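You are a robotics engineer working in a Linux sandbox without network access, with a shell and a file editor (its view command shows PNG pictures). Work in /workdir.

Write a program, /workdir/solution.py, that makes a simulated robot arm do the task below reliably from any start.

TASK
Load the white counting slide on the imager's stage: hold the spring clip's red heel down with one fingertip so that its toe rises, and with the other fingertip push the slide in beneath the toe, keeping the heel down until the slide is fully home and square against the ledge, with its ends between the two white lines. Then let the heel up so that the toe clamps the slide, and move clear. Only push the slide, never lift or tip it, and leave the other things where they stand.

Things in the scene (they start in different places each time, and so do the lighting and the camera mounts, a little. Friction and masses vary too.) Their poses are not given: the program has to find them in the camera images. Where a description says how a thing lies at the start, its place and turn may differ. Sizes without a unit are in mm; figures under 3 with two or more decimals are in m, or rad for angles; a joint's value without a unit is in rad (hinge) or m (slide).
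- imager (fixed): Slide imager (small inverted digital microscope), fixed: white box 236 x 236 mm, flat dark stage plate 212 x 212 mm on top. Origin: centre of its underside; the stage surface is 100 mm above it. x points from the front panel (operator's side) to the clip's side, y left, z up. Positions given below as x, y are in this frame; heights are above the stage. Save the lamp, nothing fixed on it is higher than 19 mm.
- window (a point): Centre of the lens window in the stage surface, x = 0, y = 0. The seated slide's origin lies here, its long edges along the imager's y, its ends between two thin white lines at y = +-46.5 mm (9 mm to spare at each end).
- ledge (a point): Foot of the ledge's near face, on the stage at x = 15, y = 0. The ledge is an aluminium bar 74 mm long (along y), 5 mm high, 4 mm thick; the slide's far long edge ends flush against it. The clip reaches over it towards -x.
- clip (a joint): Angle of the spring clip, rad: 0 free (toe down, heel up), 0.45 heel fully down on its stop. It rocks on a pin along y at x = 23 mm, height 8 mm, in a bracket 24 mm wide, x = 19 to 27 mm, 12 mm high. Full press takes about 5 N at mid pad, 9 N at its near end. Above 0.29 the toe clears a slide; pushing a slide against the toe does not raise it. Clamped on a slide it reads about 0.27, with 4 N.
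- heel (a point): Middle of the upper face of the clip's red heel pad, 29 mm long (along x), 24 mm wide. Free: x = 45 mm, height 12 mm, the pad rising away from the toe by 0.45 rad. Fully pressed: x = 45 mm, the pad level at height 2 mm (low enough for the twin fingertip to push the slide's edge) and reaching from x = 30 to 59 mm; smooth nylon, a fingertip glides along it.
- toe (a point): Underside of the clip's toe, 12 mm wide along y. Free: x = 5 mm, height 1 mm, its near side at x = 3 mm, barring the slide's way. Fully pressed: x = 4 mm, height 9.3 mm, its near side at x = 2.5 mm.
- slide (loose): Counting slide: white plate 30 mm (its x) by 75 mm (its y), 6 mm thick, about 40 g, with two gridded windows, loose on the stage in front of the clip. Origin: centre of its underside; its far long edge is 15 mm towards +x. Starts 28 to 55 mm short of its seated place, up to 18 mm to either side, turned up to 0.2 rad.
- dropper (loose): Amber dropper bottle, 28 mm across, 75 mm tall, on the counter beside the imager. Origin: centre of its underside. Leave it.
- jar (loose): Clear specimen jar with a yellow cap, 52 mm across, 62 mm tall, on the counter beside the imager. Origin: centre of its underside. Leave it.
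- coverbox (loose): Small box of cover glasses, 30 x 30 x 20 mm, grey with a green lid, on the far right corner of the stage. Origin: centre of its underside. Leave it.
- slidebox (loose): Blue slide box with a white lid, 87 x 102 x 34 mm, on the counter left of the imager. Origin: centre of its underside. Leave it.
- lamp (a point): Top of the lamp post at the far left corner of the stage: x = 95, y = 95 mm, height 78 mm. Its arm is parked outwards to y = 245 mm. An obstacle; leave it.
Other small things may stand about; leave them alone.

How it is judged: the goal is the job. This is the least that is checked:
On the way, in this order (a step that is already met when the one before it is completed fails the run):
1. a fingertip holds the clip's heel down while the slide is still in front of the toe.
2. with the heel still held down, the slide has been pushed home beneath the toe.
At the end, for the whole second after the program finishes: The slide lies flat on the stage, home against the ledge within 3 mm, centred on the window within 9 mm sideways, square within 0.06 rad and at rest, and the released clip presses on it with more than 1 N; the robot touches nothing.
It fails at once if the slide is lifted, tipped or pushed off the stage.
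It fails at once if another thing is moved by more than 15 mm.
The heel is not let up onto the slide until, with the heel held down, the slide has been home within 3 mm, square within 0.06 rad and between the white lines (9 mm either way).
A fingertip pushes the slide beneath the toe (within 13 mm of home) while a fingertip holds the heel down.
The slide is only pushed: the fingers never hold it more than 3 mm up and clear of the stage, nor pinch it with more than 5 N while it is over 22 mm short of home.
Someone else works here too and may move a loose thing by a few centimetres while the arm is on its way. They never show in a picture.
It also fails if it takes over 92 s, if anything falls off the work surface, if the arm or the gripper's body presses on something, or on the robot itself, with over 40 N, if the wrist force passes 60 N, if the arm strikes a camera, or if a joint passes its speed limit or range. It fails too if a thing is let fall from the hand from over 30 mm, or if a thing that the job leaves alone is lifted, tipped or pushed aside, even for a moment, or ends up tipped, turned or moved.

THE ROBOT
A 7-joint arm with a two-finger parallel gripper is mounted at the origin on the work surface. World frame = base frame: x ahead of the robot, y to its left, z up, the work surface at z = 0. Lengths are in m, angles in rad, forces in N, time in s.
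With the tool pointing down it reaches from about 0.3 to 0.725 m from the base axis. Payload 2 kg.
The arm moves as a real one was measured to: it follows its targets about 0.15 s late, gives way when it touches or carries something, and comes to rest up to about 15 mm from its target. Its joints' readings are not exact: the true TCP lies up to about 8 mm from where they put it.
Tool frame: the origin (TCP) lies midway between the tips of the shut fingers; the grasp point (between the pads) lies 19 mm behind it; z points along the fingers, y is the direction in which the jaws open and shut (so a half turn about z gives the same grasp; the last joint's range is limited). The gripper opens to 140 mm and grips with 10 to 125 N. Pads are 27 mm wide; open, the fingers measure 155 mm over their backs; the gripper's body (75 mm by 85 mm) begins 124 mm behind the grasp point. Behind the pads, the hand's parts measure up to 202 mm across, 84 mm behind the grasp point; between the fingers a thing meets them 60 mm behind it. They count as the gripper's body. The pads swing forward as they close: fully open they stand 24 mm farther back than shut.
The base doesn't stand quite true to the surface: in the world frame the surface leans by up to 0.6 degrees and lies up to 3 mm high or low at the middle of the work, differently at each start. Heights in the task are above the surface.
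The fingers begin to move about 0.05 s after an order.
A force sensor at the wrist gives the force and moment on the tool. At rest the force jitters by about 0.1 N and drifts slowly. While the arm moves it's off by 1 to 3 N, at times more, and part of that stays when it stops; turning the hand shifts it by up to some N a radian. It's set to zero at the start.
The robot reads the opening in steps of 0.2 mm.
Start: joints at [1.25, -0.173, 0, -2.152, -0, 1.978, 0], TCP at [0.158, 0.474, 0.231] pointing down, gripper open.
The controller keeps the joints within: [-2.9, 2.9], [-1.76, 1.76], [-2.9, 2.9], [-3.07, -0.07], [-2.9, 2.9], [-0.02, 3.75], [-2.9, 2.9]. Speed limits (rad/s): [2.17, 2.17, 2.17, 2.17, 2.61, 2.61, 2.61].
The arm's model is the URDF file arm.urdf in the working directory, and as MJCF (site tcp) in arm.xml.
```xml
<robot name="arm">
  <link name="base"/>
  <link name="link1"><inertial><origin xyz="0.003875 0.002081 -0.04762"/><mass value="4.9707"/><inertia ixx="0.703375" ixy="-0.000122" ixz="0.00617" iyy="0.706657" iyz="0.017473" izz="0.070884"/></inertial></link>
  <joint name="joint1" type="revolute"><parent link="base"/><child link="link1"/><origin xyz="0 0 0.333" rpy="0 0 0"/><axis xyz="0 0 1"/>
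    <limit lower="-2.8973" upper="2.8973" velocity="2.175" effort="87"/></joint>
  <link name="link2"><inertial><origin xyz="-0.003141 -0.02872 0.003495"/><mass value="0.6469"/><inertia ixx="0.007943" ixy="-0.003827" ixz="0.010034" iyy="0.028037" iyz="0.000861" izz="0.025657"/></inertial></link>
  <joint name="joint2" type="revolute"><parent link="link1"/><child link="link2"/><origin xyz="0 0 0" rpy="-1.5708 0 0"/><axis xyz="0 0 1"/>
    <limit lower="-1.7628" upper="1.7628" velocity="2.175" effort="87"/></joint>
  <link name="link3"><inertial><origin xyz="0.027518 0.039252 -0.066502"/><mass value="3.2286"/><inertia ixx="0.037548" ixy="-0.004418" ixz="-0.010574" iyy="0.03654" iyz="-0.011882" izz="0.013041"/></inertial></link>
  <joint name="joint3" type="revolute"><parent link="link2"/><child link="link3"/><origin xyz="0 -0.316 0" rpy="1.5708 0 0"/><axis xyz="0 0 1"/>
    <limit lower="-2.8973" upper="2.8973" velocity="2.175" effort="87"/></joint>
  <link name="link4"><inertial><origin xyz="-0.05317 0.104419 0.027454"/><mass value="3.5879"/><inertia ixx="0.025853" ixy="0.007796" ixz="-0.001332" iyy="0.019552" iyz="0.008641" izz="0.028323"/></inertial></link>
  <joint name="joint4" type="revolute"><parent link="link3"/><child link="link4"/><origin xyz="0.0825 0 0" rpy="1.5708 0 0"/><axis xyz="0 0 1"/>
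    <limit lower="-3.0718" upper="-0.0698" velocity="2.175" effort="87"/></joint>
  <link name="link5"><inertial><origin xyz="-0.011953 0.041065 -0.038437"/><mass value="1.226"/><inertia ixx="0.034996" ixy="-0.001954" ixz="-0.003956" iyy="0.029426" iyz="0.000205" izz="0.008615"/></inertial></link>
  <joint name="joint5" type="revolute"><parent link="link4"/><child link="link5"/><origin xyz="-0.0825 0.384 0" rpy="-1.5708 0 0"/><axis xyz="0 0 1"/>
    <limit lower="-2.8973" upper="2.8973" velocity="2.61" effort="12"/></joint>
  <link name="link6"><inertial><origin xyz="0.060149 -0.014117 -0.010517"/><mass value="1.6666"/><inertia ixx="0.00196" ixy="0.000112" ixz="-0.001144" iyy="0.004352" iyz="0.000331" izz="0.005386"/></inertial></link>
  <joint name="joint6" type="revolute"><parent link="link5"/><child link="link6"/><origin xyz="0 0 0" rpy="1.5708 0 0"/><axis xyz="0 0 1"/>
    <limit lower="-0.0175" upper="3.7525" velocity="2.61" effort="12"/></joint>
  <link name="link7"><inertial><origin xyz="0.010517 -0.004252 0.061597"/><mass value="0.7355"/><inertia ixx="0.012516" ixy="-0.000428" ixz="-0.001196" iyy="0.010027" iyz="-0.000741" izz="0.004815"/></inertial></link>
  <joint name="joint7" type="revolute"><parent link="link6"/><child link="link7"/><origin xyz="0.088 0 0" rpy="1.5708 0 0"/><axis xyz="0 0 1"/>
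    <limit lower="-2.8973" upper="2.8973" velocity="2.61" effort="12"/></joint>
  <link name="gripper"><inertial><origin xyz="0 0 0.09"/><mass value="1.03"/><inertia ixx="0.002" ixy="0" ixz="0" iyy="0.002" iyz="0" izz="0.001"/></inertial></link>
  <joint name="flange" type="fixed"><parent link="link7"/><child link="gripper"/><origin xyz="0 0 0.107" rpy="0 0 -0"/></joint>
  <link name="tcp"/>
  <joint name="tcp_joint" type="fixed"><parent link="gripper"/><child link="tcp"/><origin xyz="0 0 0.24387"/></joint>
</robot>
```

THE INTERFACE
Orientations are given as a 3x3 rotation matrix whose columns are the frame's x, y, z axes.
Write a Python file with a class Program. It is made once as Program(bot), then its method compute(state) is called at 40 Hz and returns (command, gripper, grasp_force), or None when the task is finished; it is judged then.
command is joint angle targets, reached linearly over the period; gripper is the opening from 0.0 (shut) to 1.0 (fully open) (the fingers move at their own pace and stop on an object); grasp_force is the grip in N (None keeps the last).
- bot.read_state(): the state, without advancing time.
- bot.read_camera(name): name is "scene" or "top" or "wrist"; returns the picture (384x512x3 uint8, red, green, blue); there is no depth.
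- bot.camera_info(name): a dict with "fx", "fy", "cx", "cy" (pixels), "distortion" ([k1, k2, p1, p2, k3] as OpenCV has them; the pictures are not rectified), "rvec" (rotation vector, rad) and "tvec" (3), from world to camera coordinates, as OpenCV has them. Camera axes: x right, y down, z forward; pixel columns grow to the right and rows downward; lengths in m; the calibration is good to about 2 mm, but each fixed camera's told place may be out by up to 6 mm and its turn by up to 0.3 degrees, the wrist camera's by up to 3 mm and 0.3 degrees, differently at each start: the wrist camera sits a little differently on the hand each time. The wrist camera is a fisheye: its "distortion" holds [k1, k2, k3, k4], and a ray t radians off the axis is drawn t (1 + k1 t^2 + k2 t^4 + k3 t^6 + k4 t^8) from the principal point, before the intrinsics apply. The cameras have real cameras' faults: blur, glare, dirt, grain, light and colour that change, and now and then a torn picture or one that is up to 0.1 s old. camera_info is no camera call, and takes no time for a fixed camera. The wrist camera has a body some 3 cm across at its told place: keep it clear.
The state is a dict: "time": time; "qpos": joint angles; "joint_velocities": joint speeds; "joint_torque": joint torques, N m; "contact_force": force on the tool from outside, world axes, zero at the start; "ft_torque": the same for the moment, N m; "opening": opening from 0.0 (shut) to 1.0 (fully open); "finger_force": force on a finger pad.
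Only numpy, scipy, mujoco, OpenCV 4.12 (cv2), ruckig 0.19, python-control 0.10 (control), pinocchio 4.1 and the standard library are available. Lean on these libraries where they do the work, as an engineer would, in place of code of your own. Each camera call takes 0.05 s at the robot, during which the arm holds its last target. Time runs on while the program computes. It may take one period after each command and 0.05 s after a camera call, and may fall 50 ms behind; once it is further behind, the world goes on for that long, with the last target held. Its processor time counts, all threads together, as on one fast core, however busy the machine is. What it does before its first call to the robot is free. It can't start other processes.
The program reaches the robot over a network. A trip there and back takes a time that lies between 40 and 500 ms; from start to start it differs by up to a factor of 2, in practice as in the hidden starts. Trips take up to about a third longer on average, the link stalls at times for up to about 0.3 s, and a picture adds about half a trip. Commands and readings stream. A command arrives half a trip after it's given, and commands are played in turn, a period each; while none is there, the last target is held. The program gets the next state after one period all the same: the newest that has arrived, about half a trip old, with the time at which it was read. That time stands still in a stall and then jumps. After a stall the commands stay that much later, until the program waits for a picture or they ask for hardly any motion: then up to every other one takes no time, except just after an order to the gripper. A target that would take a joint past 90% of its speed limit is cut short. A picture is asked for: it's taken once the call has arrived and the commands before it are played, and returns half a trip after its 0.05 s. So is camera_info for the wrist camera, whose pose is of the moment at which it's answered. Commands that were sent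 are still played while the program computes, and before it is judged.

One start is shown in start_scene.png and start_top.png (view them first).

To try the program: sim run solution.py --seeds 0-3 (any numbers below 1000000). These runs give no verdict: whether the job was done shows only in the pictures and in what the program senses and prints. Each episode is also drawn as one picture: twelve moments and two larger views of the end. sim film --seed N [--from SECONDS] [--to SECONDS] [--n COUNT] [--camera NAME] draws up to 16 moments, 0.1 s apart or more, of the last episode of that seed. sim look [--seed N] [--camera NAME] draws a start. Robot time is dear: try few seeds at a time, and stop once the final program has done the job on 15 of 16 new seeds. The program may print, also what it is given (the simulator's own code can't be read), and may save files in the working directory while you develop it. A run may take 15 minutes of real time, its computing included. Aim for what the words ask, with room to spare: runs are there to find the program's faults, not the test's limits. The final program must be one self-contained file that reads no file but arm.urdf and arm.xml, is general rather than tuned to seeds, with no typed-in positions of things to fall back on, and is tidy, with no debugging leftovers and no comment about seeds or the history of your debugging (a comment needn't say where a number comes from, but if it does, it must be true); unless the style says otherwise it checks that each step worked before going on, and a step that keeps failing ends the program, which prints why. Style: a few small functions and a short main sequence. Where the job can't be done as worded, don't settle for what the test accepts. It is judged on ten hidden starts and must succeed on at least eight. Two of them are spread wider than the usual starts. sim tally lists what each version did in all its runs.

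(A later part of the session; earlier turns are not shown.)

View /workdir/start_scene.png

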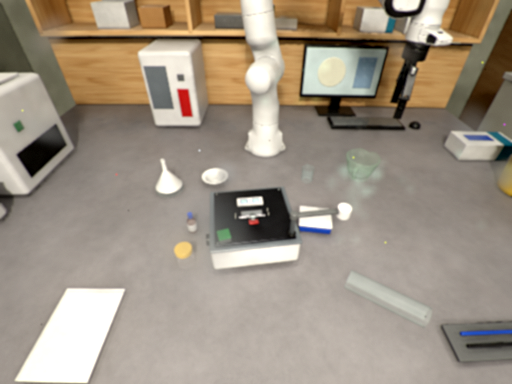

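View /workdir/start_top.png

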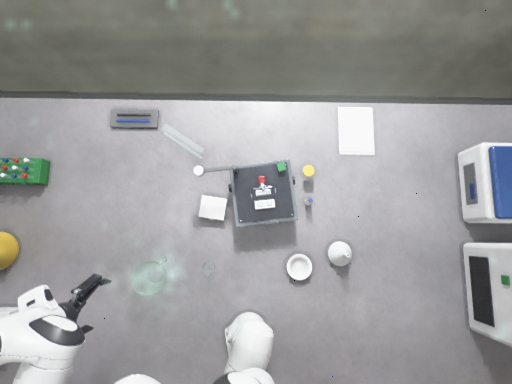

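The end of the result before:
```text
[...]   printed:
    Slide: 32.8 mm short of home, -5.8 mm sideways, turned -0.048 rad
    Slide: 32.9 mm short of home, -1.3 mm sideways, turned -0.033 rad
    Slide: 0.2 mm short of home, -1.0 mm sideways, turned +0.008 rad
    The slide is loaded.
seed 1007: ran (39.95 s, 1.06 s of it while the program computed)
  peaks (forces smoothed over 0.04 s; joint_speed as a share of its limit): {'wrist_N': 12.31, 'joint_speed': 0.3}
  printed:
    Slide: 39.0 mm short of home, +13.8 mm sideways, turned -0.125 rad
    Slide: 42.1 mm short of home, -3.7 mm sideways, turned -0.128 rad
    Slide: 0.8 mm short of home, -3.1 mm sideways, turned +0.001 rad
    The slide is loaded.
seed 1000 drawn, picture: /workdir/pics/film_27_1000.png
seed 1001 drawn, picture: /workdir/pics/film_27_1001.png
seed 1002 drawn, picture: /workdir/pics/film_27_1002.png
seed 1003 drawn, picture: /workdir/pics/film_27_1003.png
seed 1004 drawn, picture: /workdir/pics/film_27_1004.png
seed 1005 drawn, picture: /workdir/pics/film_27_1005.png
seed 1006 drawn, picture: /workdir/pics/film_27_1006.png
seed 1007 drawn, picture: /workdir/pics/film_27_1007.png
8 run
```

```bash
cd /workdir; sim run solution.py --seeds 1008-1015 | tee dev/final2.txt; sim film --seed 1001 --from 20 --to 38 --n 12 --camera wrist
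```

View /workdir/pics/film_27_1001.png

```text
seed 1008: ran (40.48 s, 1.03 s of it while the program computed)
  peaks (forces smoothed over 0.04 s; joint_speed as a share of its limit): {'wrist_N': 15.07, 'joint_speed': 0.44}
  printed:
    Slide: 28.9 mm short of home, +11.6 mm sideways, turned -0.194 rad
    Slide: 32.2 mm short of home, -3.4 mm sideways, turned -0.192 rad
    Slide: 0.5 mm short of home, +0.1 mm sideways, turned +0.002 rad
    The slide is loaded.
seed 1009: ran (38.58 s, 0.97 s of it while the program computed)
  peaks (forces smoothed over 0.04 s; joint_speed as a share of its limit): {'wrist_N': 12.37, 'joint_speed': 0.36}
  printed:
    Slide: 32.8 mm short of home, +3.9 mm sideways, turned -0.008 rad
    Slide: 33.2 mm short of home, +1.3 mm sideways, turned -0.013 rad
    Slide: 0.6 mm short of home, +1.0 mm sideways, turned -0.011 rad
    The slide is loaded.
seed 1010: ran (40.05 s, 1.04 s of it while the program computed)
  peaks (forces smoothed over 0.04 s; joint_speed as a share of its limit): {'wrist_N': 14.24, 'joint_speed': 0.41}
  printed:
    Slide: 31.9 mm short of home, +8.2 mm sideways, turned +0.018 rad
    Slide: 31.9 mm short of home, -0.9 mm sideways, turned +0.002 rad
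    Slide: 0.2 mm short of home, -0.9 mm sideways, turned -0.008 rad
    The slide is loaded.
seed 1011: ran (40.51 s, 1.0 s of it while the program computed)
  peaks (forces smoothed over 0.04 s; joint_speed as a share of its limit): {'wrist_N': 12.7, 'joint_speed': 0.33}
  printed:
    Slide: 51.8 mm short of home, -4.1 mm sideways, turned +0.187 rad
    Slide: 53.1 mm short of home, +4.0 mm sideways, turned +0.191 rad
    Slide: 0.1 mm short of home, -0.1 mm sideways, turned -0.004 rad
    The slide is loaded.
seed 1012: ran (39.58 s, 1.06 s of it while the program computed)
  peaks (forces smoothed over 0.04 s; joint_speed as a share of its limit): {'wrist_N': 13.14, 'joint_speed': 0.4}
  printed:
    Slide: 41.9 mm short of home, +5.3 mm sideways, turned -0.150 rad
    Slide: 43.9 mm short of home, -1.3 mm sideways, turned -0.149 rad
    Slide: 1.0 mm short of home, +0.1 mm sideways, turned -0.001 rad
    The slide is loaded.
seed 1013: ran (40.51 s, 1.02 s of it while the program computed)
  peaks (forces smoothed over 0.04 s; joint_speed as a share of its limit): {'wrist_N': 14.47, 'joint_speed': 0.42}
  printed:
    Slide: 35.4 mm short of home, -9.5 mm sideways, turned +0.039 rad
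    Slide: 36.7 mm short of home, +2.2 mm sideways, turned +0.028 rad
    Slide: 0.2 mm short of home, +1.8 mm sideways, turned +0.009 rad
    The slide is loaded.
seed 1014: ran (40.62 s, 0.99 s of it while the program computed)
  peaks (forces smoothed over 0.04 s; joint_speed as a share of its limit): {'wrist_N': 14.15, 'joint_speed': 0.46}
  printed:
    Slide: 41.3 mm short of home, -9.7 mm sideways, turned +0.051 rad
    Slide: 42.2 mm short of home, +3.2 mm sideways, turned +0.055 rad
    Slide: 0.4 mm short of home, +2.9 mm sideways, turned +0.005 rad
    The slide is loaded.
seed 1015: ran (44.31 s, 1.24 s of it while the program computed)
  peaks (forces smoothed over 0.04 s; joint_speed as a share of its limit): {'wrist_N': 20.28, 'joint_speed': 0.33}
  printed:
    Slide: 52.3 mm short of home, -13.4 mm sideways, turned +0.080 rad
    Slide: 53.3 mm short of home, +2.4 mm sideways, turned +0.082 rad
    Slide: -0.3 mm short of home, -0.4 mm sideways, turned +0.007 rad
    The slide is loaded.
seed 1008 drawn, picture: /workdir/pics/film_35_1008.png
seed 1009 drawn, picture: /workdir/pics/film_35_1009.png
seed 1010 drawn, picture: /workdir/pics/film_35_1010.png
seed 1011 drawn, picture: /workdir/pics/film_35_1011.png
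seed 1012 drawn, picture: /workdir/pics/film_35_1012.png
seed 1013 drawn, picture: /workdir/pics/film_35_1013.png
seed 1014 drawn, picture: /workdir/pics/film_35_1014.png
seed 1015 drawn, picture: /workdir/pics/film_35_1015.png
8 run
picture: /workdir/pics/part_0_1001.png
```

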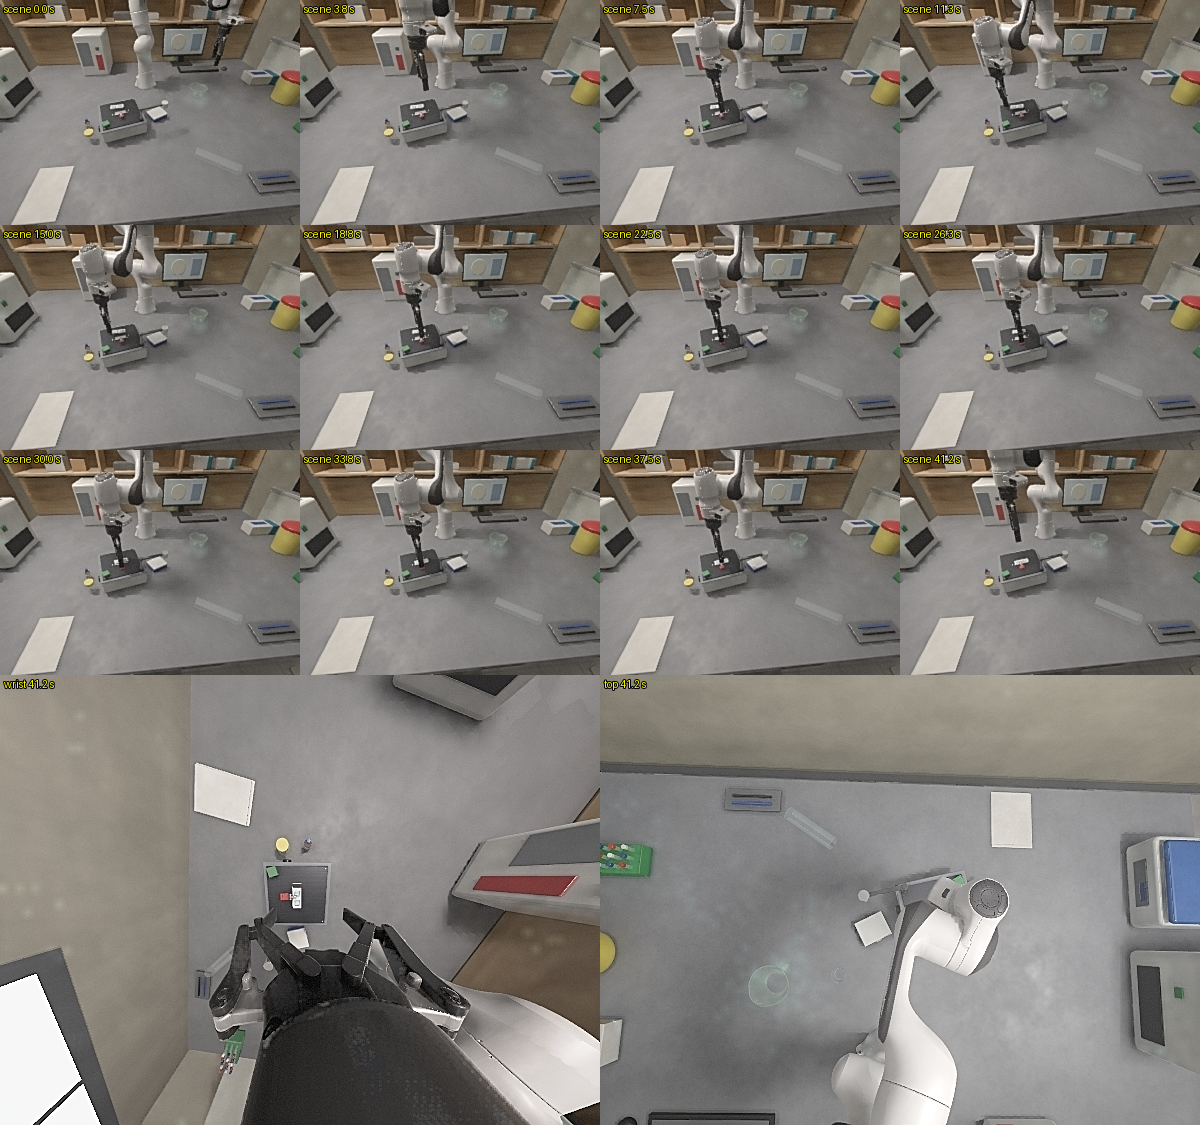

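```bash
cd /workdir; sim film --seed 1015 --from 22 --to 41 --n 12 --camera wrist; python -c "
import cv2,glob,numpy as np
I=[cv2.resize(cv2.imread(glob.glob('pics/film_*_%d.png'%s)[0])[850:940,250:340],None,fx=3.5,fy=3.5,interpolation=cv2.INTER_CUBIC) for s in range(1000,1016)]
cv2.imwrite('dev/w.png',np.vstack([np.hstack(I[i:i+4]) for i in range(0,16,4)]))"; ls pics | grep part; sim tally; cat solution.py
```

View /workdir/pics/part_0_1001.png

View /workdir/dev/w.png

```text
picture: /workdir/pics/part_1_1015.png
part_0_1001.png
part_1_1015.png
version 1, dev/ex1.py: 1 runs, on seeds 0; peak wrist force 1 N, highest fall 0 mm, largest shift of a thing to be left alone 0 mm
version 2, dev/ex2.py: 3 runs, on seeds 1-3; peak wrist force 36 N, highest fall 0 mm, largest shift of a thing to be left alone 0 mm
version 3, dev/logged.py: 14 runs, on seeds 0-6,8,11-12,14; peak wrist force 21 N, highest fall 0 mm, largest shift of a thing to be left alone 0 mm
version 4, dev/stress.py: 1 runs, on seeds 5; peak wrist force 14 N, highest fall 0 mm, largest shift of a thing to be left alone 0 mm
version 5, solution.py as it stands: 16 runs, on seeds 1000-1015; peak wrist force 20 N, highest fall 0 mm, largest shift of a thing to be left alone 0 mm
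"""Load the counting slide under the imager's spring clip.

The slide is first centred with the shut fingertips. Then one fingertip holds the heel
down while the jaws close, so that the other fingertip pushes the slide home.

A pose is (x, y, z, yaw). The stage frame is the imager's, raised to the stage surface.
The steps are generators that yield one robot command per period.
"""
from collections import deque

import cv2
import mujoco
import numpy as np
from scipy import ndimage, optimize
from scipy.spatial.transform import Rotation

MM = 1e-3
PERIOD = 1 / 40

# Sizes of the things, in the stage frame.
STAGE_HEIGHT, STAGE_HALF = 100 * MM, 106 * MM
HEEL_X, HEEL_FREE_Z, HEEL_DOWN_Z = 45 * MM, 12 * MM, 2 * MM
LINE_Y, LEDGE_X, LEDGE_Z = 46.5 * MM, 17 * MM, 5 * MM
SLIDE_HALF, SLIDE_TOP = np.array([15, 37.5]) * MM, 6 * MM

# The hand. SHUT_HALF is the half size of the shut fingertips, along and across the jaws.
FULL_WIDTH, FINGER_LINK, SHUT_LINK_ANGLE = 140 * MM, 100 * MM, -0.049
SHUT_HALF = np.array([7.5, 13.5]) * MM
GRIP_FORCE = 20

# The arm's impedance (per joint, and Cartesian at the flange) and the joint torques it
# loses to dry friction and unbalanced weight. All agree with logged joint torques.
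JOINT_STIFFNESS = np.diag([40, 30, 50, 25, 35, 25, 10])
FLANGE_STIFFNESS = np.diag([750, 750, 750, 15, 15, 15])
JOINT_FRICTION = np.array([0.98, 1.5, 0.83, 0.75, 0.94, 0.84, 0.38])
JOINT_LOAD = np.array([0, -1.33, -0.15, 0.98, 0, 0.18, 0])

# The plan. Heights are those of the fingertips above the stage.
TRAVEL_Z, HOVER_Z, PUSH_Z = 160 * MM, 32 * MM, 2.5 * MM
HIGH_VIEWS = np.array([[-20, 15, 55, 0], [5, 35, 70, 0], [-50, -5, 70, 0]]) * MM
LOW_VIEW = np.array([-28 * MM, 5 * MM, HOVER_Z, 0])
CLEARANCE = 10 * MM          # between a descending finger and the slide
CENTRED = 3.5 * MM           # sideways offset that needs no correcting
HEEL_FINGER_X = 46 * MM      # inner face of the finger on the heel
PRESS_FORCE = 11
TRIES = 3


class Failure(Exception):
    """A step did not work."""


# ---------------------------------------------------------------- geometry

def place(poses, points):
    """Points given in the frame of each pose, in the poses' parent frame."""
    poses, points = np.asarray(poses)[..., None, :], np.atleast_2d(points)
    c, s = np.cos(poses[..., 3]), np.sin(poses[..., 3])
    x, y, z = points.T
    return np.stack([c * x - s * y, s * x + c * y, z + 0 * c], -1) + poses[..., :3]


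def compose(frame, pose):
    return np.append(place(frame, pose[:3])[0], frame[3] + pose[3])


def relative(frame, pose):
    return compose((0, 0, 0, -frame[3]), np.subtract(pose, [*frame[:3], 0]))


def grid(*axes):
    return np.stack(np.meshgrid(*axes, indexing="ij"), -1).reshape(-1, len(axes))


def span(half, step):
    count = round(half / step)
    return np.arange(-count, count + 1) * step


def tip_setback(width):
    """How far the fingertips stand behind the TCP at this opening."""
    sine = np.sin(SHUT_LINK_ANGLE) + width / 2 / FINGER_LINK
    return FINGER_LINK * (np.cos(SHUT_LINK_ANGLE) - np.sqrt(1 - sine ** 2))


# ---------------------------------------------------------------- vision

class Picture:
    """A camera picture that can be sampled at world points."""

    def __init__(self, rgb, info, rotation, translation, fisheye=False):
        self.rgb, self.info, self.fisheye = rgb, info, fisheye
        self.rotation, self.translation = rotation, translation
        self.grey = cv2.GaussianBlur(rgb.mean(2, dtype=np.float32), (0, 0), 0.8)

    def sample(self, points, image=None):
        x, y, z = np.moveaxis(points @ self.rotation.T + self.translation, -1, 0)
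        r, info = np.hypot(x, y) + 1e-9, self.info
        t = np.arctan2(r, z) if self.fisheye else r / z
        k1, k2 = info["distortion"][:2]
        scale = t * (1 + t * t * (k1 + k2 * t * t)) / r
        pixel = [info["fy"] * y * scale + info["cy"], info["fx"] * x * scale + info["cx"]]
        return ndimage.map_coordinates(self.grey if image is None else image, pixel,
                                       order=1, mode="nearest")

    def contrast(self, poses, probes):
        """Brightness step over each (bright, dark) pair of probe points, for each pose."""
        return self.sample(place(poses, probes[0])) - self.sample(place(poses, probes[1]))


def edge(points, outward, gap):
    """Probes across an edge that is dark on its outward side."""
    step = np.append(outward, 0) * gap
    return np.stack([points - step, points + step])


def stripe(points, across):
    """Probes from the middle of a bright stripe to both sides of it."""
    step = np.append(across, 0)
    return np.hstack([[points, points + step], [points, points - step]])


def border_probes(gap):
    """The outline of the dark stage plate."""
    along = span(90 * MM, 15 * MM)
    return np.hstack([edge(grid([s * STAGE_HALF], along, [0]), (-s, 0), gap) for s in (-1, 1)]
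                     + [edge(grid(along, [s * STAGE_HALF], [0]), (0, -s), gap) for s in (-1, 1)])


def mark_probes(gap):
    """The two white lines and the ledge on both sides of the clip."""
    lines = grid(span(12 * MM, 2 * MM), [-LINE_Y, LINE_Y], [0])
    arm = np.linspace(16, 34, 8) * MM
    ledge = grid([LEDGE_X], np.r_[-arm, arm], [LEDGE_Z])
    return np.hstack([stripe(lines, (0, gap + 1.5 * MM)), stripe(ledge, (gap + 2 * MM, 0))])


def slide_probes(gap):
    """The slide's near edge and ends, equally many on each.

    Its far edge is left out because it merges with the window and the ledge.
    """
    half_x, half_y = SLIDE_HALF
    along = np.linspace(-0.87, 0.87, 16)
    near = edge(grid([-half_x], along * half_y, [SLIDE_TOP]), (-1, 0), gap)
    ends = [edge(grid(along * half_x, [s * half_y], [SLIDE_TOP]), (0, s), gap) for s in (-1, 1)]
    return np.hstack([near, *ends])


def fit(score, candidates, free):
    """The best of the candidate poses, refined along the free axes with ever finer probes."""
    pose = candidates[np.argmax(score(candidates, 3.5 * MM))]
    axes = np.diag([MM, MM, 2 * MM, 0.015])[free]
    simplex = np.vstack([np.zeros(len(free)), np.eye(len(free))])
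    for gap in (2.5 * MM, 1.5 * MM):
        result = optimize.minimize(lambda u: -score(pose + u @ axes, gap), simplex[0],
                                   method="Nelder-Mead",
                                   options=dict(initial_simplex=simplex, xatol=0.05, fatol=1e-3))
        pose = pose + result.x @ axes
    return pose


def spot_stage(bot, camera):
    """Rough stage pose from a fixed camera: a red spot with the dark plate around it."""
    info = bot.camera_info(camera)
    picture = Picture(bot.read_camera(camera), info,
                      Rotation.from_rotvec(np.array(info["rvec"])).as_matrix(), info["tvec"])
    xs, ys = np.arange(0.25, 0.85, 3 * MM), span(0.48, 3 * MM)
    spots = grid(xs, ys, [STAGE_HEIGHT + HEEL_FREE_Z]).reshape(len(xs), len(ys), 3)
    rgb = picture.rgb.astype(np.float32)
    red = ndimage.gaussian_filter(picture.sample(spots, rgb[..., 0] - rgb[..., 1:].max(2)), 2)
    peaks = (red == ndimage.maximum_filter(red, 11)) & (red > 10)
    heels = spots[peaks][np.argsort(-red[peaks])[:4]]
    if not len(heels):
        return None
    turns = grid(span(4 * MM, 4 * MM), span(4 * MM, 4 * MM), [-HEEL_FREE_Z], span(np.pi, 0.03))
    turns[:, :3] = place(turns, (-HEEL_X, 0, 0))[:, 0]
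    poses = np.vstack([turns + np.append(heel, 0) for heel in heels])
    scores = np.tanh(picture.contrast(poses, border_probes(5 * MM)) / 15).mean(-1)
    return poses[scores.argmax()] if scores.max() > 0.5 else None


def fit_stage(picture, guess):
    """Stage pose near the guess, or None if its marks do not show."""
    def score(poses, gap):
        marks = np.arcsinh(picture.contrast(poses, mark_probes(gap)) / 20).mean(-1)
        border = np.arcsinh(picture.contrast(poses, border_probes(gap)) / 10).mean(-1)
        return marks + 0.5 * border

    shifts = span(27 * MM, 3 * MM)
    offsets = grid(shifts, shifts, span(8 * MM, 8 * MM), span(0.05, 0.05))
    pose = fit(score, guess + offsets, [0, 1, 2, 3])
    return pose if np.mean(picture.contrast(pose, mark_probes(2 * MM)) > 8) > 0.5 else None


def fit_slide(picture, stage):
    """Slide pose in the stage frame, or None unless all three of its edges show."""
    def score(poses, gap):
        return np.arcsinh(picture.contrast(poses, slide_probes(gap)) / 10).mean(-1)

    def faintest_edge(poses, gap):
        seen = np.tanh(picture.contrast(poses, slide_probes(gap)) / 20)
        return seen.reshape(len(poses), 3, -1).mean(2).min(1)

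    local = grid(np.arange(-92, 1, 4) * MM, span(56 * MM, 4 * MM), [0], span(0.5, 0.125))
    poses = np.c_[place(stage, local[:, :3]), stage[3] + local[:, 3]]
    pose = fit(score, poses[np.argsort(-faintest_edge(poses, 3.5 * MM))[:5]], [0, 1, 3])
    return relative(stage, pose) if faintest_edge([pose], 2 * MM)[0] > 0.5 else None


# ---------------------------------------------------------------- the robot

class Robot:
    """Moves the downward-pointing hand, cancelling the arm's friction and give.

    The aim is the world pose of the point between the fingertips (its x axis along the
    jaws), then the opening, then the downward force of the finger on the +x side.
    """

    def __init__(self, bot):
        self.bot = bot
        self.model = mujoco.MjModel.from_xml_path("arm.xml")
        self.data = mujoco.MjData(self.model)
        self.forces = deque(maxlen=4)
        self.force_zero = np.zeros(3)
        self.sense(bot.read_state())
        self.joints = np.array(self.state["qpos"])
        self.aim = np.r_[self.tip(), self.state["opening"] * FULL_WIDTH, 0]
        self.stage = None
        self.tip_error = np.zeros(4)    # true minus believed fingertip pose, in the stage frame

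        self.lens = bot.camera_info("wrist")     # its pose at rest gives the hand-eye transform
        position, rotation = self.kinematics(self.joints)
        to_camera = Rotation.from_rotvec(np.array(self.lens["rvec"])).as_matrix()
        self.mount = to_camera @ rotation, to_camera @ position + self.lens["tvec"]

    @property
    def width(self):
        return self.aim[4]

    @property
    def pressing(self):
        return self.aim[5] > 0

    def sense(self, state):
        self.state = state
        self.forces.append(state["contact_force"])

    def kinematics(self, joints):
        self.data.qpos[:] = joints
        mujoco.mj_kinematics(self.model, self.data)
        mujoco.mj_comPos(self.model, self.data)
        return self.data.site_xpos[0].copy(), self.data.site_xmat[0].reshape(3, 3).copy()

    def jacobian(self, point):
        jacobian = np.zeros((6, 7))
        mujoco.mj_jac(self.model, self.data, jacobian[:3], jacobian[3:], point,
                      self.model.body("gripper").id)
        return jacobian

    def tip(self):
        """World pose of the point between the fingertips, by the joint readings."""
        position, rotation = self.kinematics(self.state["qpos"])
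        position -= rotation[:, 2] * tip_setback(self.state["opening"] * FULL_WIDTH)
        return np.append(position, np.arctan2(rotation[1, 1], rotation[0, 1]))

    def tip_on_stage(self):
        return relative(self.stage, self.tip()) + self.tip_error

    def force(self):
        """Force on the hand since the last tare, along the stage's axes."""
        return place((0, 0, 0, -self.stage[3]), np.mean(self.forces, 0) - self.force_zero)[0]

    def tare(self):
        self.force_zero = np.mean(self.forces, 0)

    def command(self):
        """The next command. The aim moves in small steps, which Newton steps can follow."""
        x, y, z, yaw, width, press = self.aim
        goal = np.array([x, y, z - tip_setback(width)])
        facing = Rotation.from_euler("xz", [np.pi, yaw + np.pi / 2]).as_matrix()
        for _ in range(2):
            position, rotation = self.kinematics(self.joints)
            error = np.r_[goal - position, Rotation.from_matrix(facing @ rotation.T).as_rotvec()]
            without_elbow_swing = self.jacobian(position) * [1, 1, 0, 1, 1, 1, 1]
            self.joints += np.clip(np.linalg.pinv(without_elbow_swing) @ error, -0.02, 0.02)
        self.joints = np.clip(self.joints, *(self.model.jnt_range + [0.06, -0.06]).T)

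        # Offset the targets by the torque needed to overcome friction and to press.
        behind = np.clip((self.joints - self.state["qpos"]) / 0.001, -1, 1)
        finger = place(self.aim[:4], (width / 2 + SHUT_HALF[0] / 2, 0, 0))[0]
        torque = JOINT_LOAD + 0.9 * JOINT_FRICTION * behind - self.jacobian(finger)[2] * press
        flange = self.jacobian(self.data.body("gripper").xpos)
        stiffness = JOINT_STIFFNESS + flange.T @ FLANGE_STIFFNESS @ flange
        return self.joints + np.linalg.solve(stiffness, torque), width / FULL_WIDTH, GRIP_FORCE

    def move(self, pose, width, speed, press=0, until=None):
        """Go straight to a pose in the stage frame; True if `until` cut the move short."""
        start = self.aim.copy()
        change = np.r_[compose(self.stage, pose - self.tip_error), width, press] - start
        duration = max(np.linalg.norm(change[:3]) / speed, abs(change[3]) / 0.6,
                       abs(change[4]) / 0.1, abs(change[5]) / 15, 0.3)
        for phase in np.linspace(0, np.pi, round(duration / PERIOD) + 1)[1:]:
            self.aim = start + change * (1 - np.cos(phase)) / 2
            yield self.command()
            if until and until():
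                return True
        return False

    def wait(self, seconds):
        for _ in range(round(seconds / PERIOD)):
            yield self.command()

    def settle(self):
        """Wait until the hand has come to rest at its aim."""
        still = 0
        for _ in range(round(3 / PERIOD)):
            yield self.command()
            off = np.linalg.norm(self.tip()[:3] - self.aim[:3])
            arrived = off < 4 * MM and abs(self.state["opening"] * FULL_WIDTH - self.width) < MM
            resting = np.abs(self.state["joint_velocities"]).max() < 0.01
            still = still + 1 if arrived and resting else 0
            if still == 6:
                return
        if off > 8 * MM:
            raise Failure(f"the hand stopped {off / MM:.0f} mm from its target")

    def picture(self):
        """A wrist picture, placed in the world by the joint readings; take it at rest."""
        rgb = self.bot.read_camera("wrist")
        self.sense(self.bot.read_state())
        position, rotation = self.kinematics(self.state["qpos"])
        to_camera = self.mount[0] @ rotation.T
        return Picture(rgb, self.lens, to_camera, self.mount[1] - to_camera @ position, True)


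# ---------------------------------------------------------------- the steps

def describe(slide):
    return (f"{-slide[0] / MM:.1f} mm short of home, {slide[1] / MM:+.1f} mm sideways, "
            f"turned {slide[3]:+.3f} rad")


def is_home(slide):
    """Allows for the arm's flex under load, which makes the slide read past home."""
    return -2 * MM < slide[0] < 5 * MM and abs(slide[1]) < 8 * MM and abs(slide[3]) < 0.045


def look(robot, fitter):
    """The fitter's pose, once two wrist pictures agree on it; otherwise None."""
    seen = []
    for _ in range(4):
        pose = fitter(robot.picture(), robot.stage)
        if pose is None:
            continue
        for earlier in seen:
            if np.all(np.abs(pose - earlier) < [1.5 * MM, 1.5 * MM, 3 * MM, 0.025]):
                return (pose + earlier) / 2
        seen.append(pose)
    return None


def survey(robot, fitter, views, name):
    """Look with the hand open, going on to the next view if glare or a finger is in the way."""
    for view in views:
        yield from robot.move(view, FULL_WIDTH, 0.08)
        yield from robot.settle()
        pose = look(robot, fitter)
        if pose is not None:
            return pose
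    raise Failure(f"the wrist camera cannot make out the {name}")


def find_stage(robot):
    """Spot the imager from afar, go above it and measure it with the wrist camera."""
    for camera in ("top", "scene") * TRIES:
        robot.stage = spot_stage(robot.bot, camera)
        if robot.stage is not None:
            break
    else:
        raise Failure("the fixed cameras do not show the imager")
    yield from robot.move((*HIGH_VIEWS[0, :2], TRAVEL_Z, 0), FULL_WIDTH, 0.2)
    robot.stage = yield from survey(robot, fit_stage, HIGH_VIEWS, "stage")


def find_slide(robot):
    slide = yield from survey(robot, fit_slide, [LOW_VIEW, *HIGH_VIEWS], "slide")
    print("Slide:", describe(slide))
    return slide


def touch_stage(robot, pose):
    """Lower the shut fingertips onto the stage at this pose, and learn its height."""
    def touching():
        return robot.force()[2] > 2 and robot.state["finger_force"] > 0.5

    x, y, _, yaw = pose
    yield from robot.move((x, y, 10 * MM, yaw), 0, 0.03)
    yield from robot.settle()
    robot.tare()
    if not (yield from robot.move((x, y, -18 * MM, yaw), 0, 0.007, until=touching)):
        raise Failure("the fingertips did not find the stage")
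    robot.tip_error[2] -= robot.tip_on_stage()[2]


def shove(robot, slide, axis, distance):
    """Push the slide along its own x (0) or y (1) axis with the shut fingertips."""
    contact = -np.sign(distance) * (SLIDE_HALF[axis] + SHUT_HALF[axis])
    gap = -np.sign(distance) * CLEARANCE

    def beside(along, height):
        return compose(slide, np.eye(4)[axis] * along + [0, 0, height, 0])

    yield from robot.move(beside(contact + gap, HOVER_Z), 0, 0.06)
    yield from touch_stage(robot, beside(contact + gap, 0))
    yield from robot.move(beside(contact + gap, PUSH_Z), 0, 0.02)
    yield from robot.settle()
    yield from robot.move(beside(contact + distance, PUSH_Z), 0, 0.015)
    yield from robot.settle()
    yield from robot.move(beside(contact + distance + gap / 2, PUSH_Z), 0, 0.02)
    yield from robot.move(beside(contact + distance + gap, HOVER_Z), 0, 0.05)


def near_edge(slide):
    """Middle of the slide's near edge; it keeps its y while the push squares the slide."""
    return place(slide, (-SLIDE_HALF[0], 0, 0))[0]


def straddle_width(slide):
    """The opening that reaches from the heel to behind the slide."""
    skew = SHUT_HALF[1] * abs(np.tan(slide[3]))
    return HEEL_FINGER_X - near_edge(slide)[0] + skew + CLEARANCE


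def line_up(robot):
    """Push the slide to where the open hand can drive it straight home; returns its pose."""
    slide = yield from find_slide(robot)
    for tries_left in range(TRIES, -1, -1):
        aside, too_far = near_edge(slide)[1], straddle_width(slide) - FULL_WIDTH
        if abs(aside) < CENTRED and too_far < 0:
            return slide
        if not tries_left:
            raise Failure("the slide will not line up: " + describe(slide))
        if too_far >= 0:
            yield from shove(robot, slide, 0, too_far + 15 * MM)
            slide = yield from find_slide(robot)
        else:
            yield from shove(robot, slide, 1, -aside / np.cos(slide[3]))
            slide = yield from find_slide(robot)
            miss = near_edge(slide)[1]
            if abs(miss) < 6 * MM:      # a small miss shows where the fingertips really are
                robot.tip_error[1] += miss


def move_on_heel(robot, width, height, speed, press=0, until=None, finger_x=HEEL_FINGER_X):
    """Move so that the +x finger stays over the heel whatever the opening."""
    return robot.move((finger_x - width / 2, 0, height, 0), width, speed, press, until)


def press_heel(robot, width):
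    """Feel for the heel's stop and hold it there, with the other fingertip behind the slide."""
    yield from move_on_heel(robot, width, HOVER_Z, 0.05)
    yield from robot.settle()
    robot.tare()
    yield from move_on_heel(robot, width, HEEL_FREE_Z + 4 * MM, 0.02)
    yield from move_on_heel(robot, width, -12 * MM, 0.006, PRESS_FORCE / 2,
                            until=lambda: robot.force()[2] > 7)
    for _ in range(TRIES):
        robot.tip_error[2] += HEEL_DOWN_Z - robot.tip_on_stage()[2]
        if abs(robot.tip_error[2]) > 11 * MM:
            break
        yield from move_on_heel(robot, width, HEEL_DOWN_Z, 0.02, PRESS_FORCE)
        yield from robot.wait(0.9)
        if robot.force()[2] > 8:
            return
    raise Failure("the heel's stop was not felt at its height")


def release(robot):
    """Take the pushing finger back, then let the heel up slowly."""
    finger_x = robot.tip_on_stage()[0] + robot.width / 2
    width = min(robot.width + 12 * MM, FULL_WIDTH)
    yield from move_on_heel(robot, width, HEEL_DOWN_Z, 0.008, PRESS_FORCE, finger_x=finger_x)
    yield from move_on_heel(robot, width, HEEL_FREE_Z, 0.006, finger_x=finger_x)
    yield from move_on_heel(robot, width, HOVER_Z, 0.03, finger_x=finger_x)


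def open_clip(robot):
    """Line the slide up and press the heel; start over if the slide was moved meanwhile."""
    for _ in range(2):
        slide = yield from line_up(robot)
        yield from press_heel(robot, straddle_width(slide))
        now = look(robot, fit_slide)
        if now is None or np.linalg.norm(now[:2] - slide[:2]) < 5 * MM:
            return
        yield from release(robot)
    raise Failure("the slide does not stay where it was lined up")


def push_home(robot):
    """Close the jaws about the finger on the heel until the slide is felt and seen home."""
    home_width = HEEL_FINGER_X + SLIDE_HALF[0]
    yield from move_on_heel(robot, home_width + 4 * MM, HEEL_DOWN_Z, 0.007, PRESS_FORCE)
    heel_only = robot.state["finger_force"]

    def blocked():
        return robot.state["finger_force"] > heel_only + 1.5

    for until in (blocked, None):
        yield from move_on_heel(robot, home_width - 10 * MM, HEEL_DOWN_Z, 0.0018, PRESS_FORCE,
                                until)
        yield from robot.wait(0.6)
        slide = look(robot, fit_slide)
        pusher_x = robot.tip_on_stage()[0] - robot.width / 2
        felt_ledge = blocked() and abs(pusher_x + SLIDE_HALF[0]) < 6 * MM
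        if felt_ledge and (slide is None or is_home(slide)):
            return
    raise Failure("the slide does not go home")


def move_clear(robot):
    if robot.pressing:
        yield from release(robot)
    x, y, _, yaw = robot.tip_on_stage()
    yield from robot.move((x, y, TRAVEL_Z, yaw), robot.width, 0.07)
    yield from robot.wait(0.5)


def load_slide(robot):
    try:
        yield from find_stage(robot)
        yield from open_clip(robot)
        yield from push_home(robot)
        yield from release(robot)
        if not is_home((yield from find_slide(robot))):
            raise Failure("the slide is not home under the clip")
        print("The slide is loaded.")
    except Failure as failure:
        print("Stopped:", failure)
    if robot.stage is not None:
        yield from move_clear(robot)


class Program:
    def __init__(self, bot):
        self.robot = Robot(bot)
        self.steps = load_slide(self.robot)

    def compute(self, state):
        self.robot.sense(state)
        return next(self.steps, None)
```

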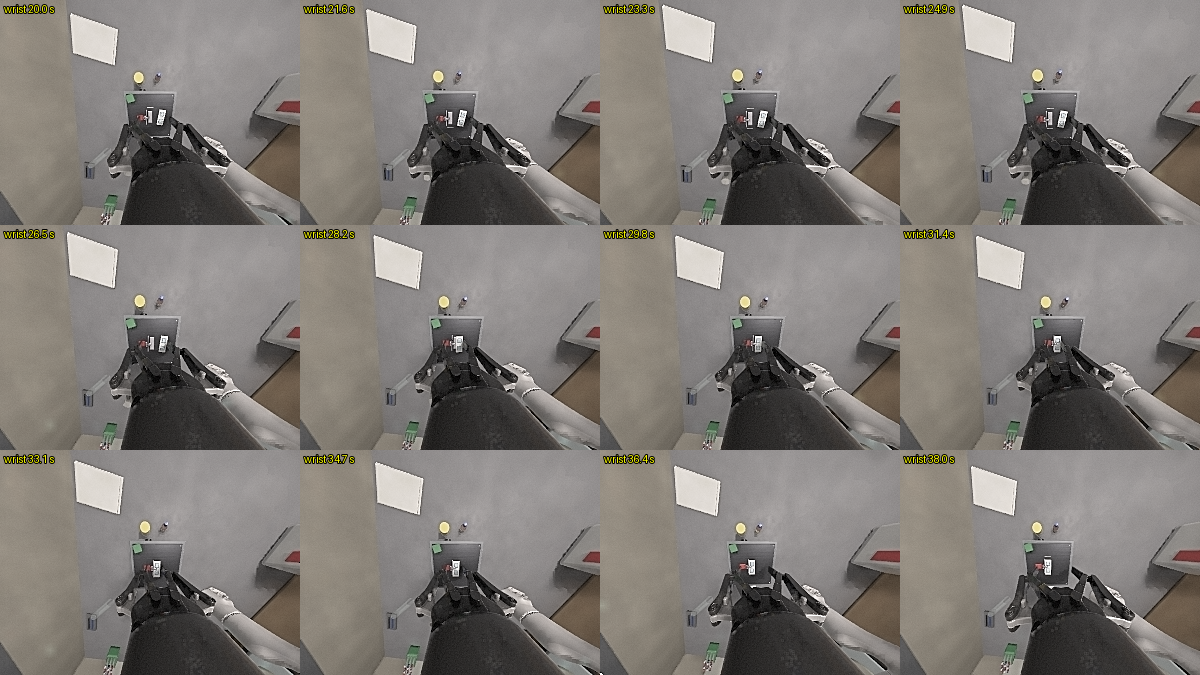

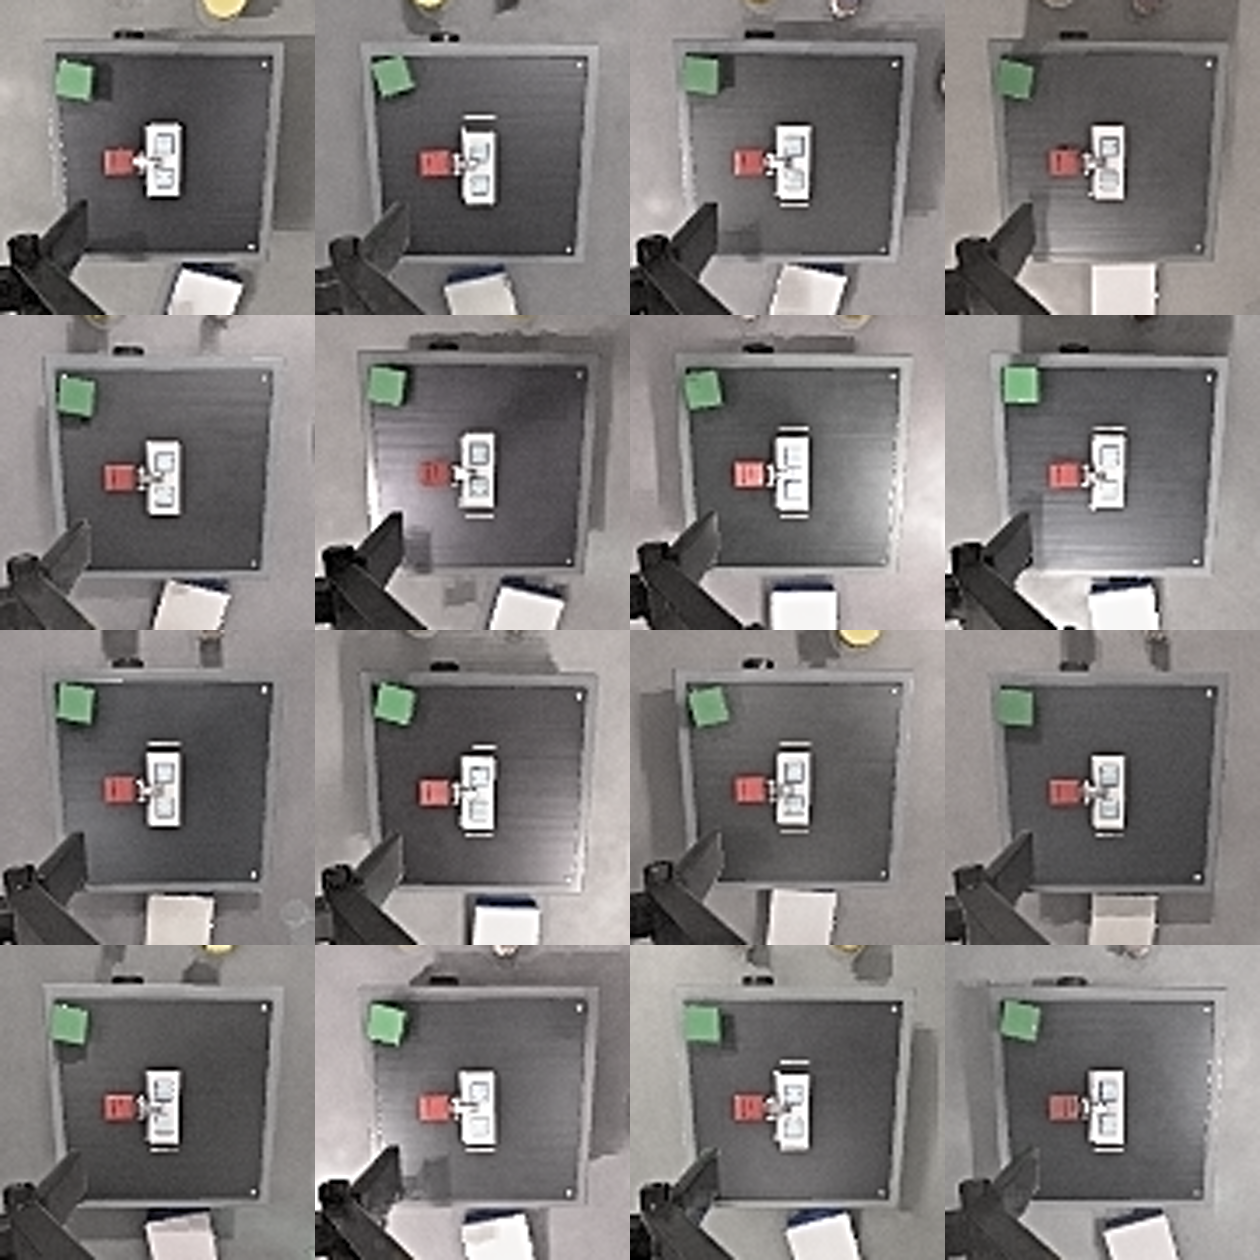

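View /workdir/pics/part_1_1015.png

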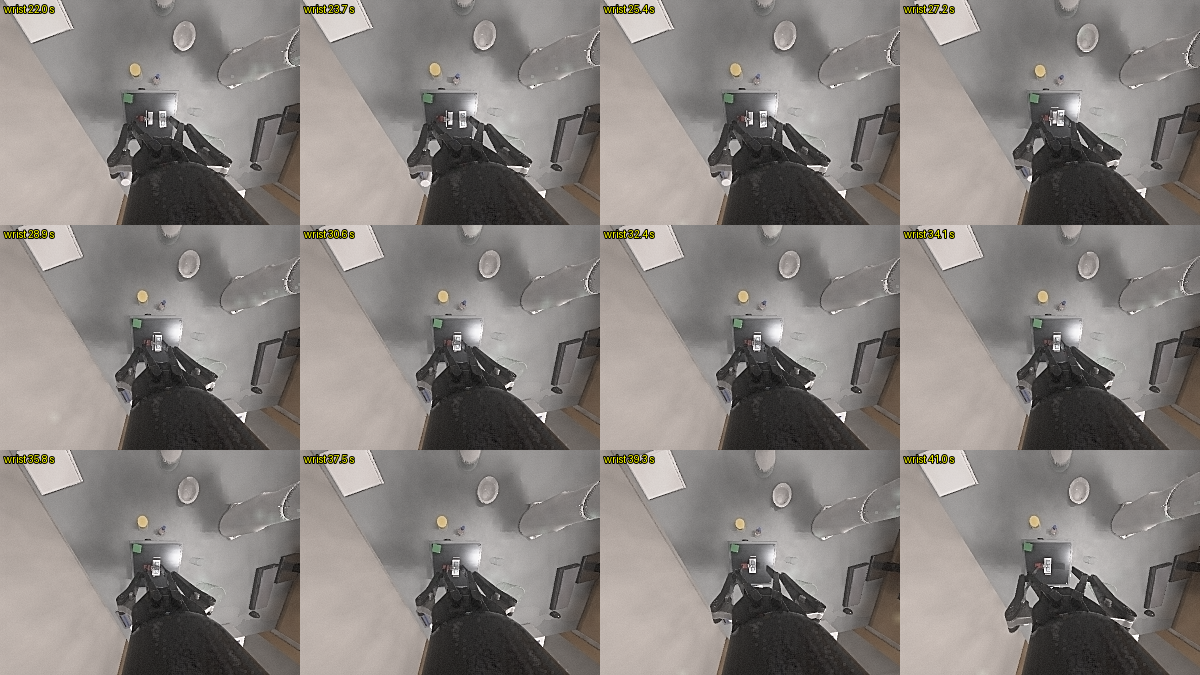

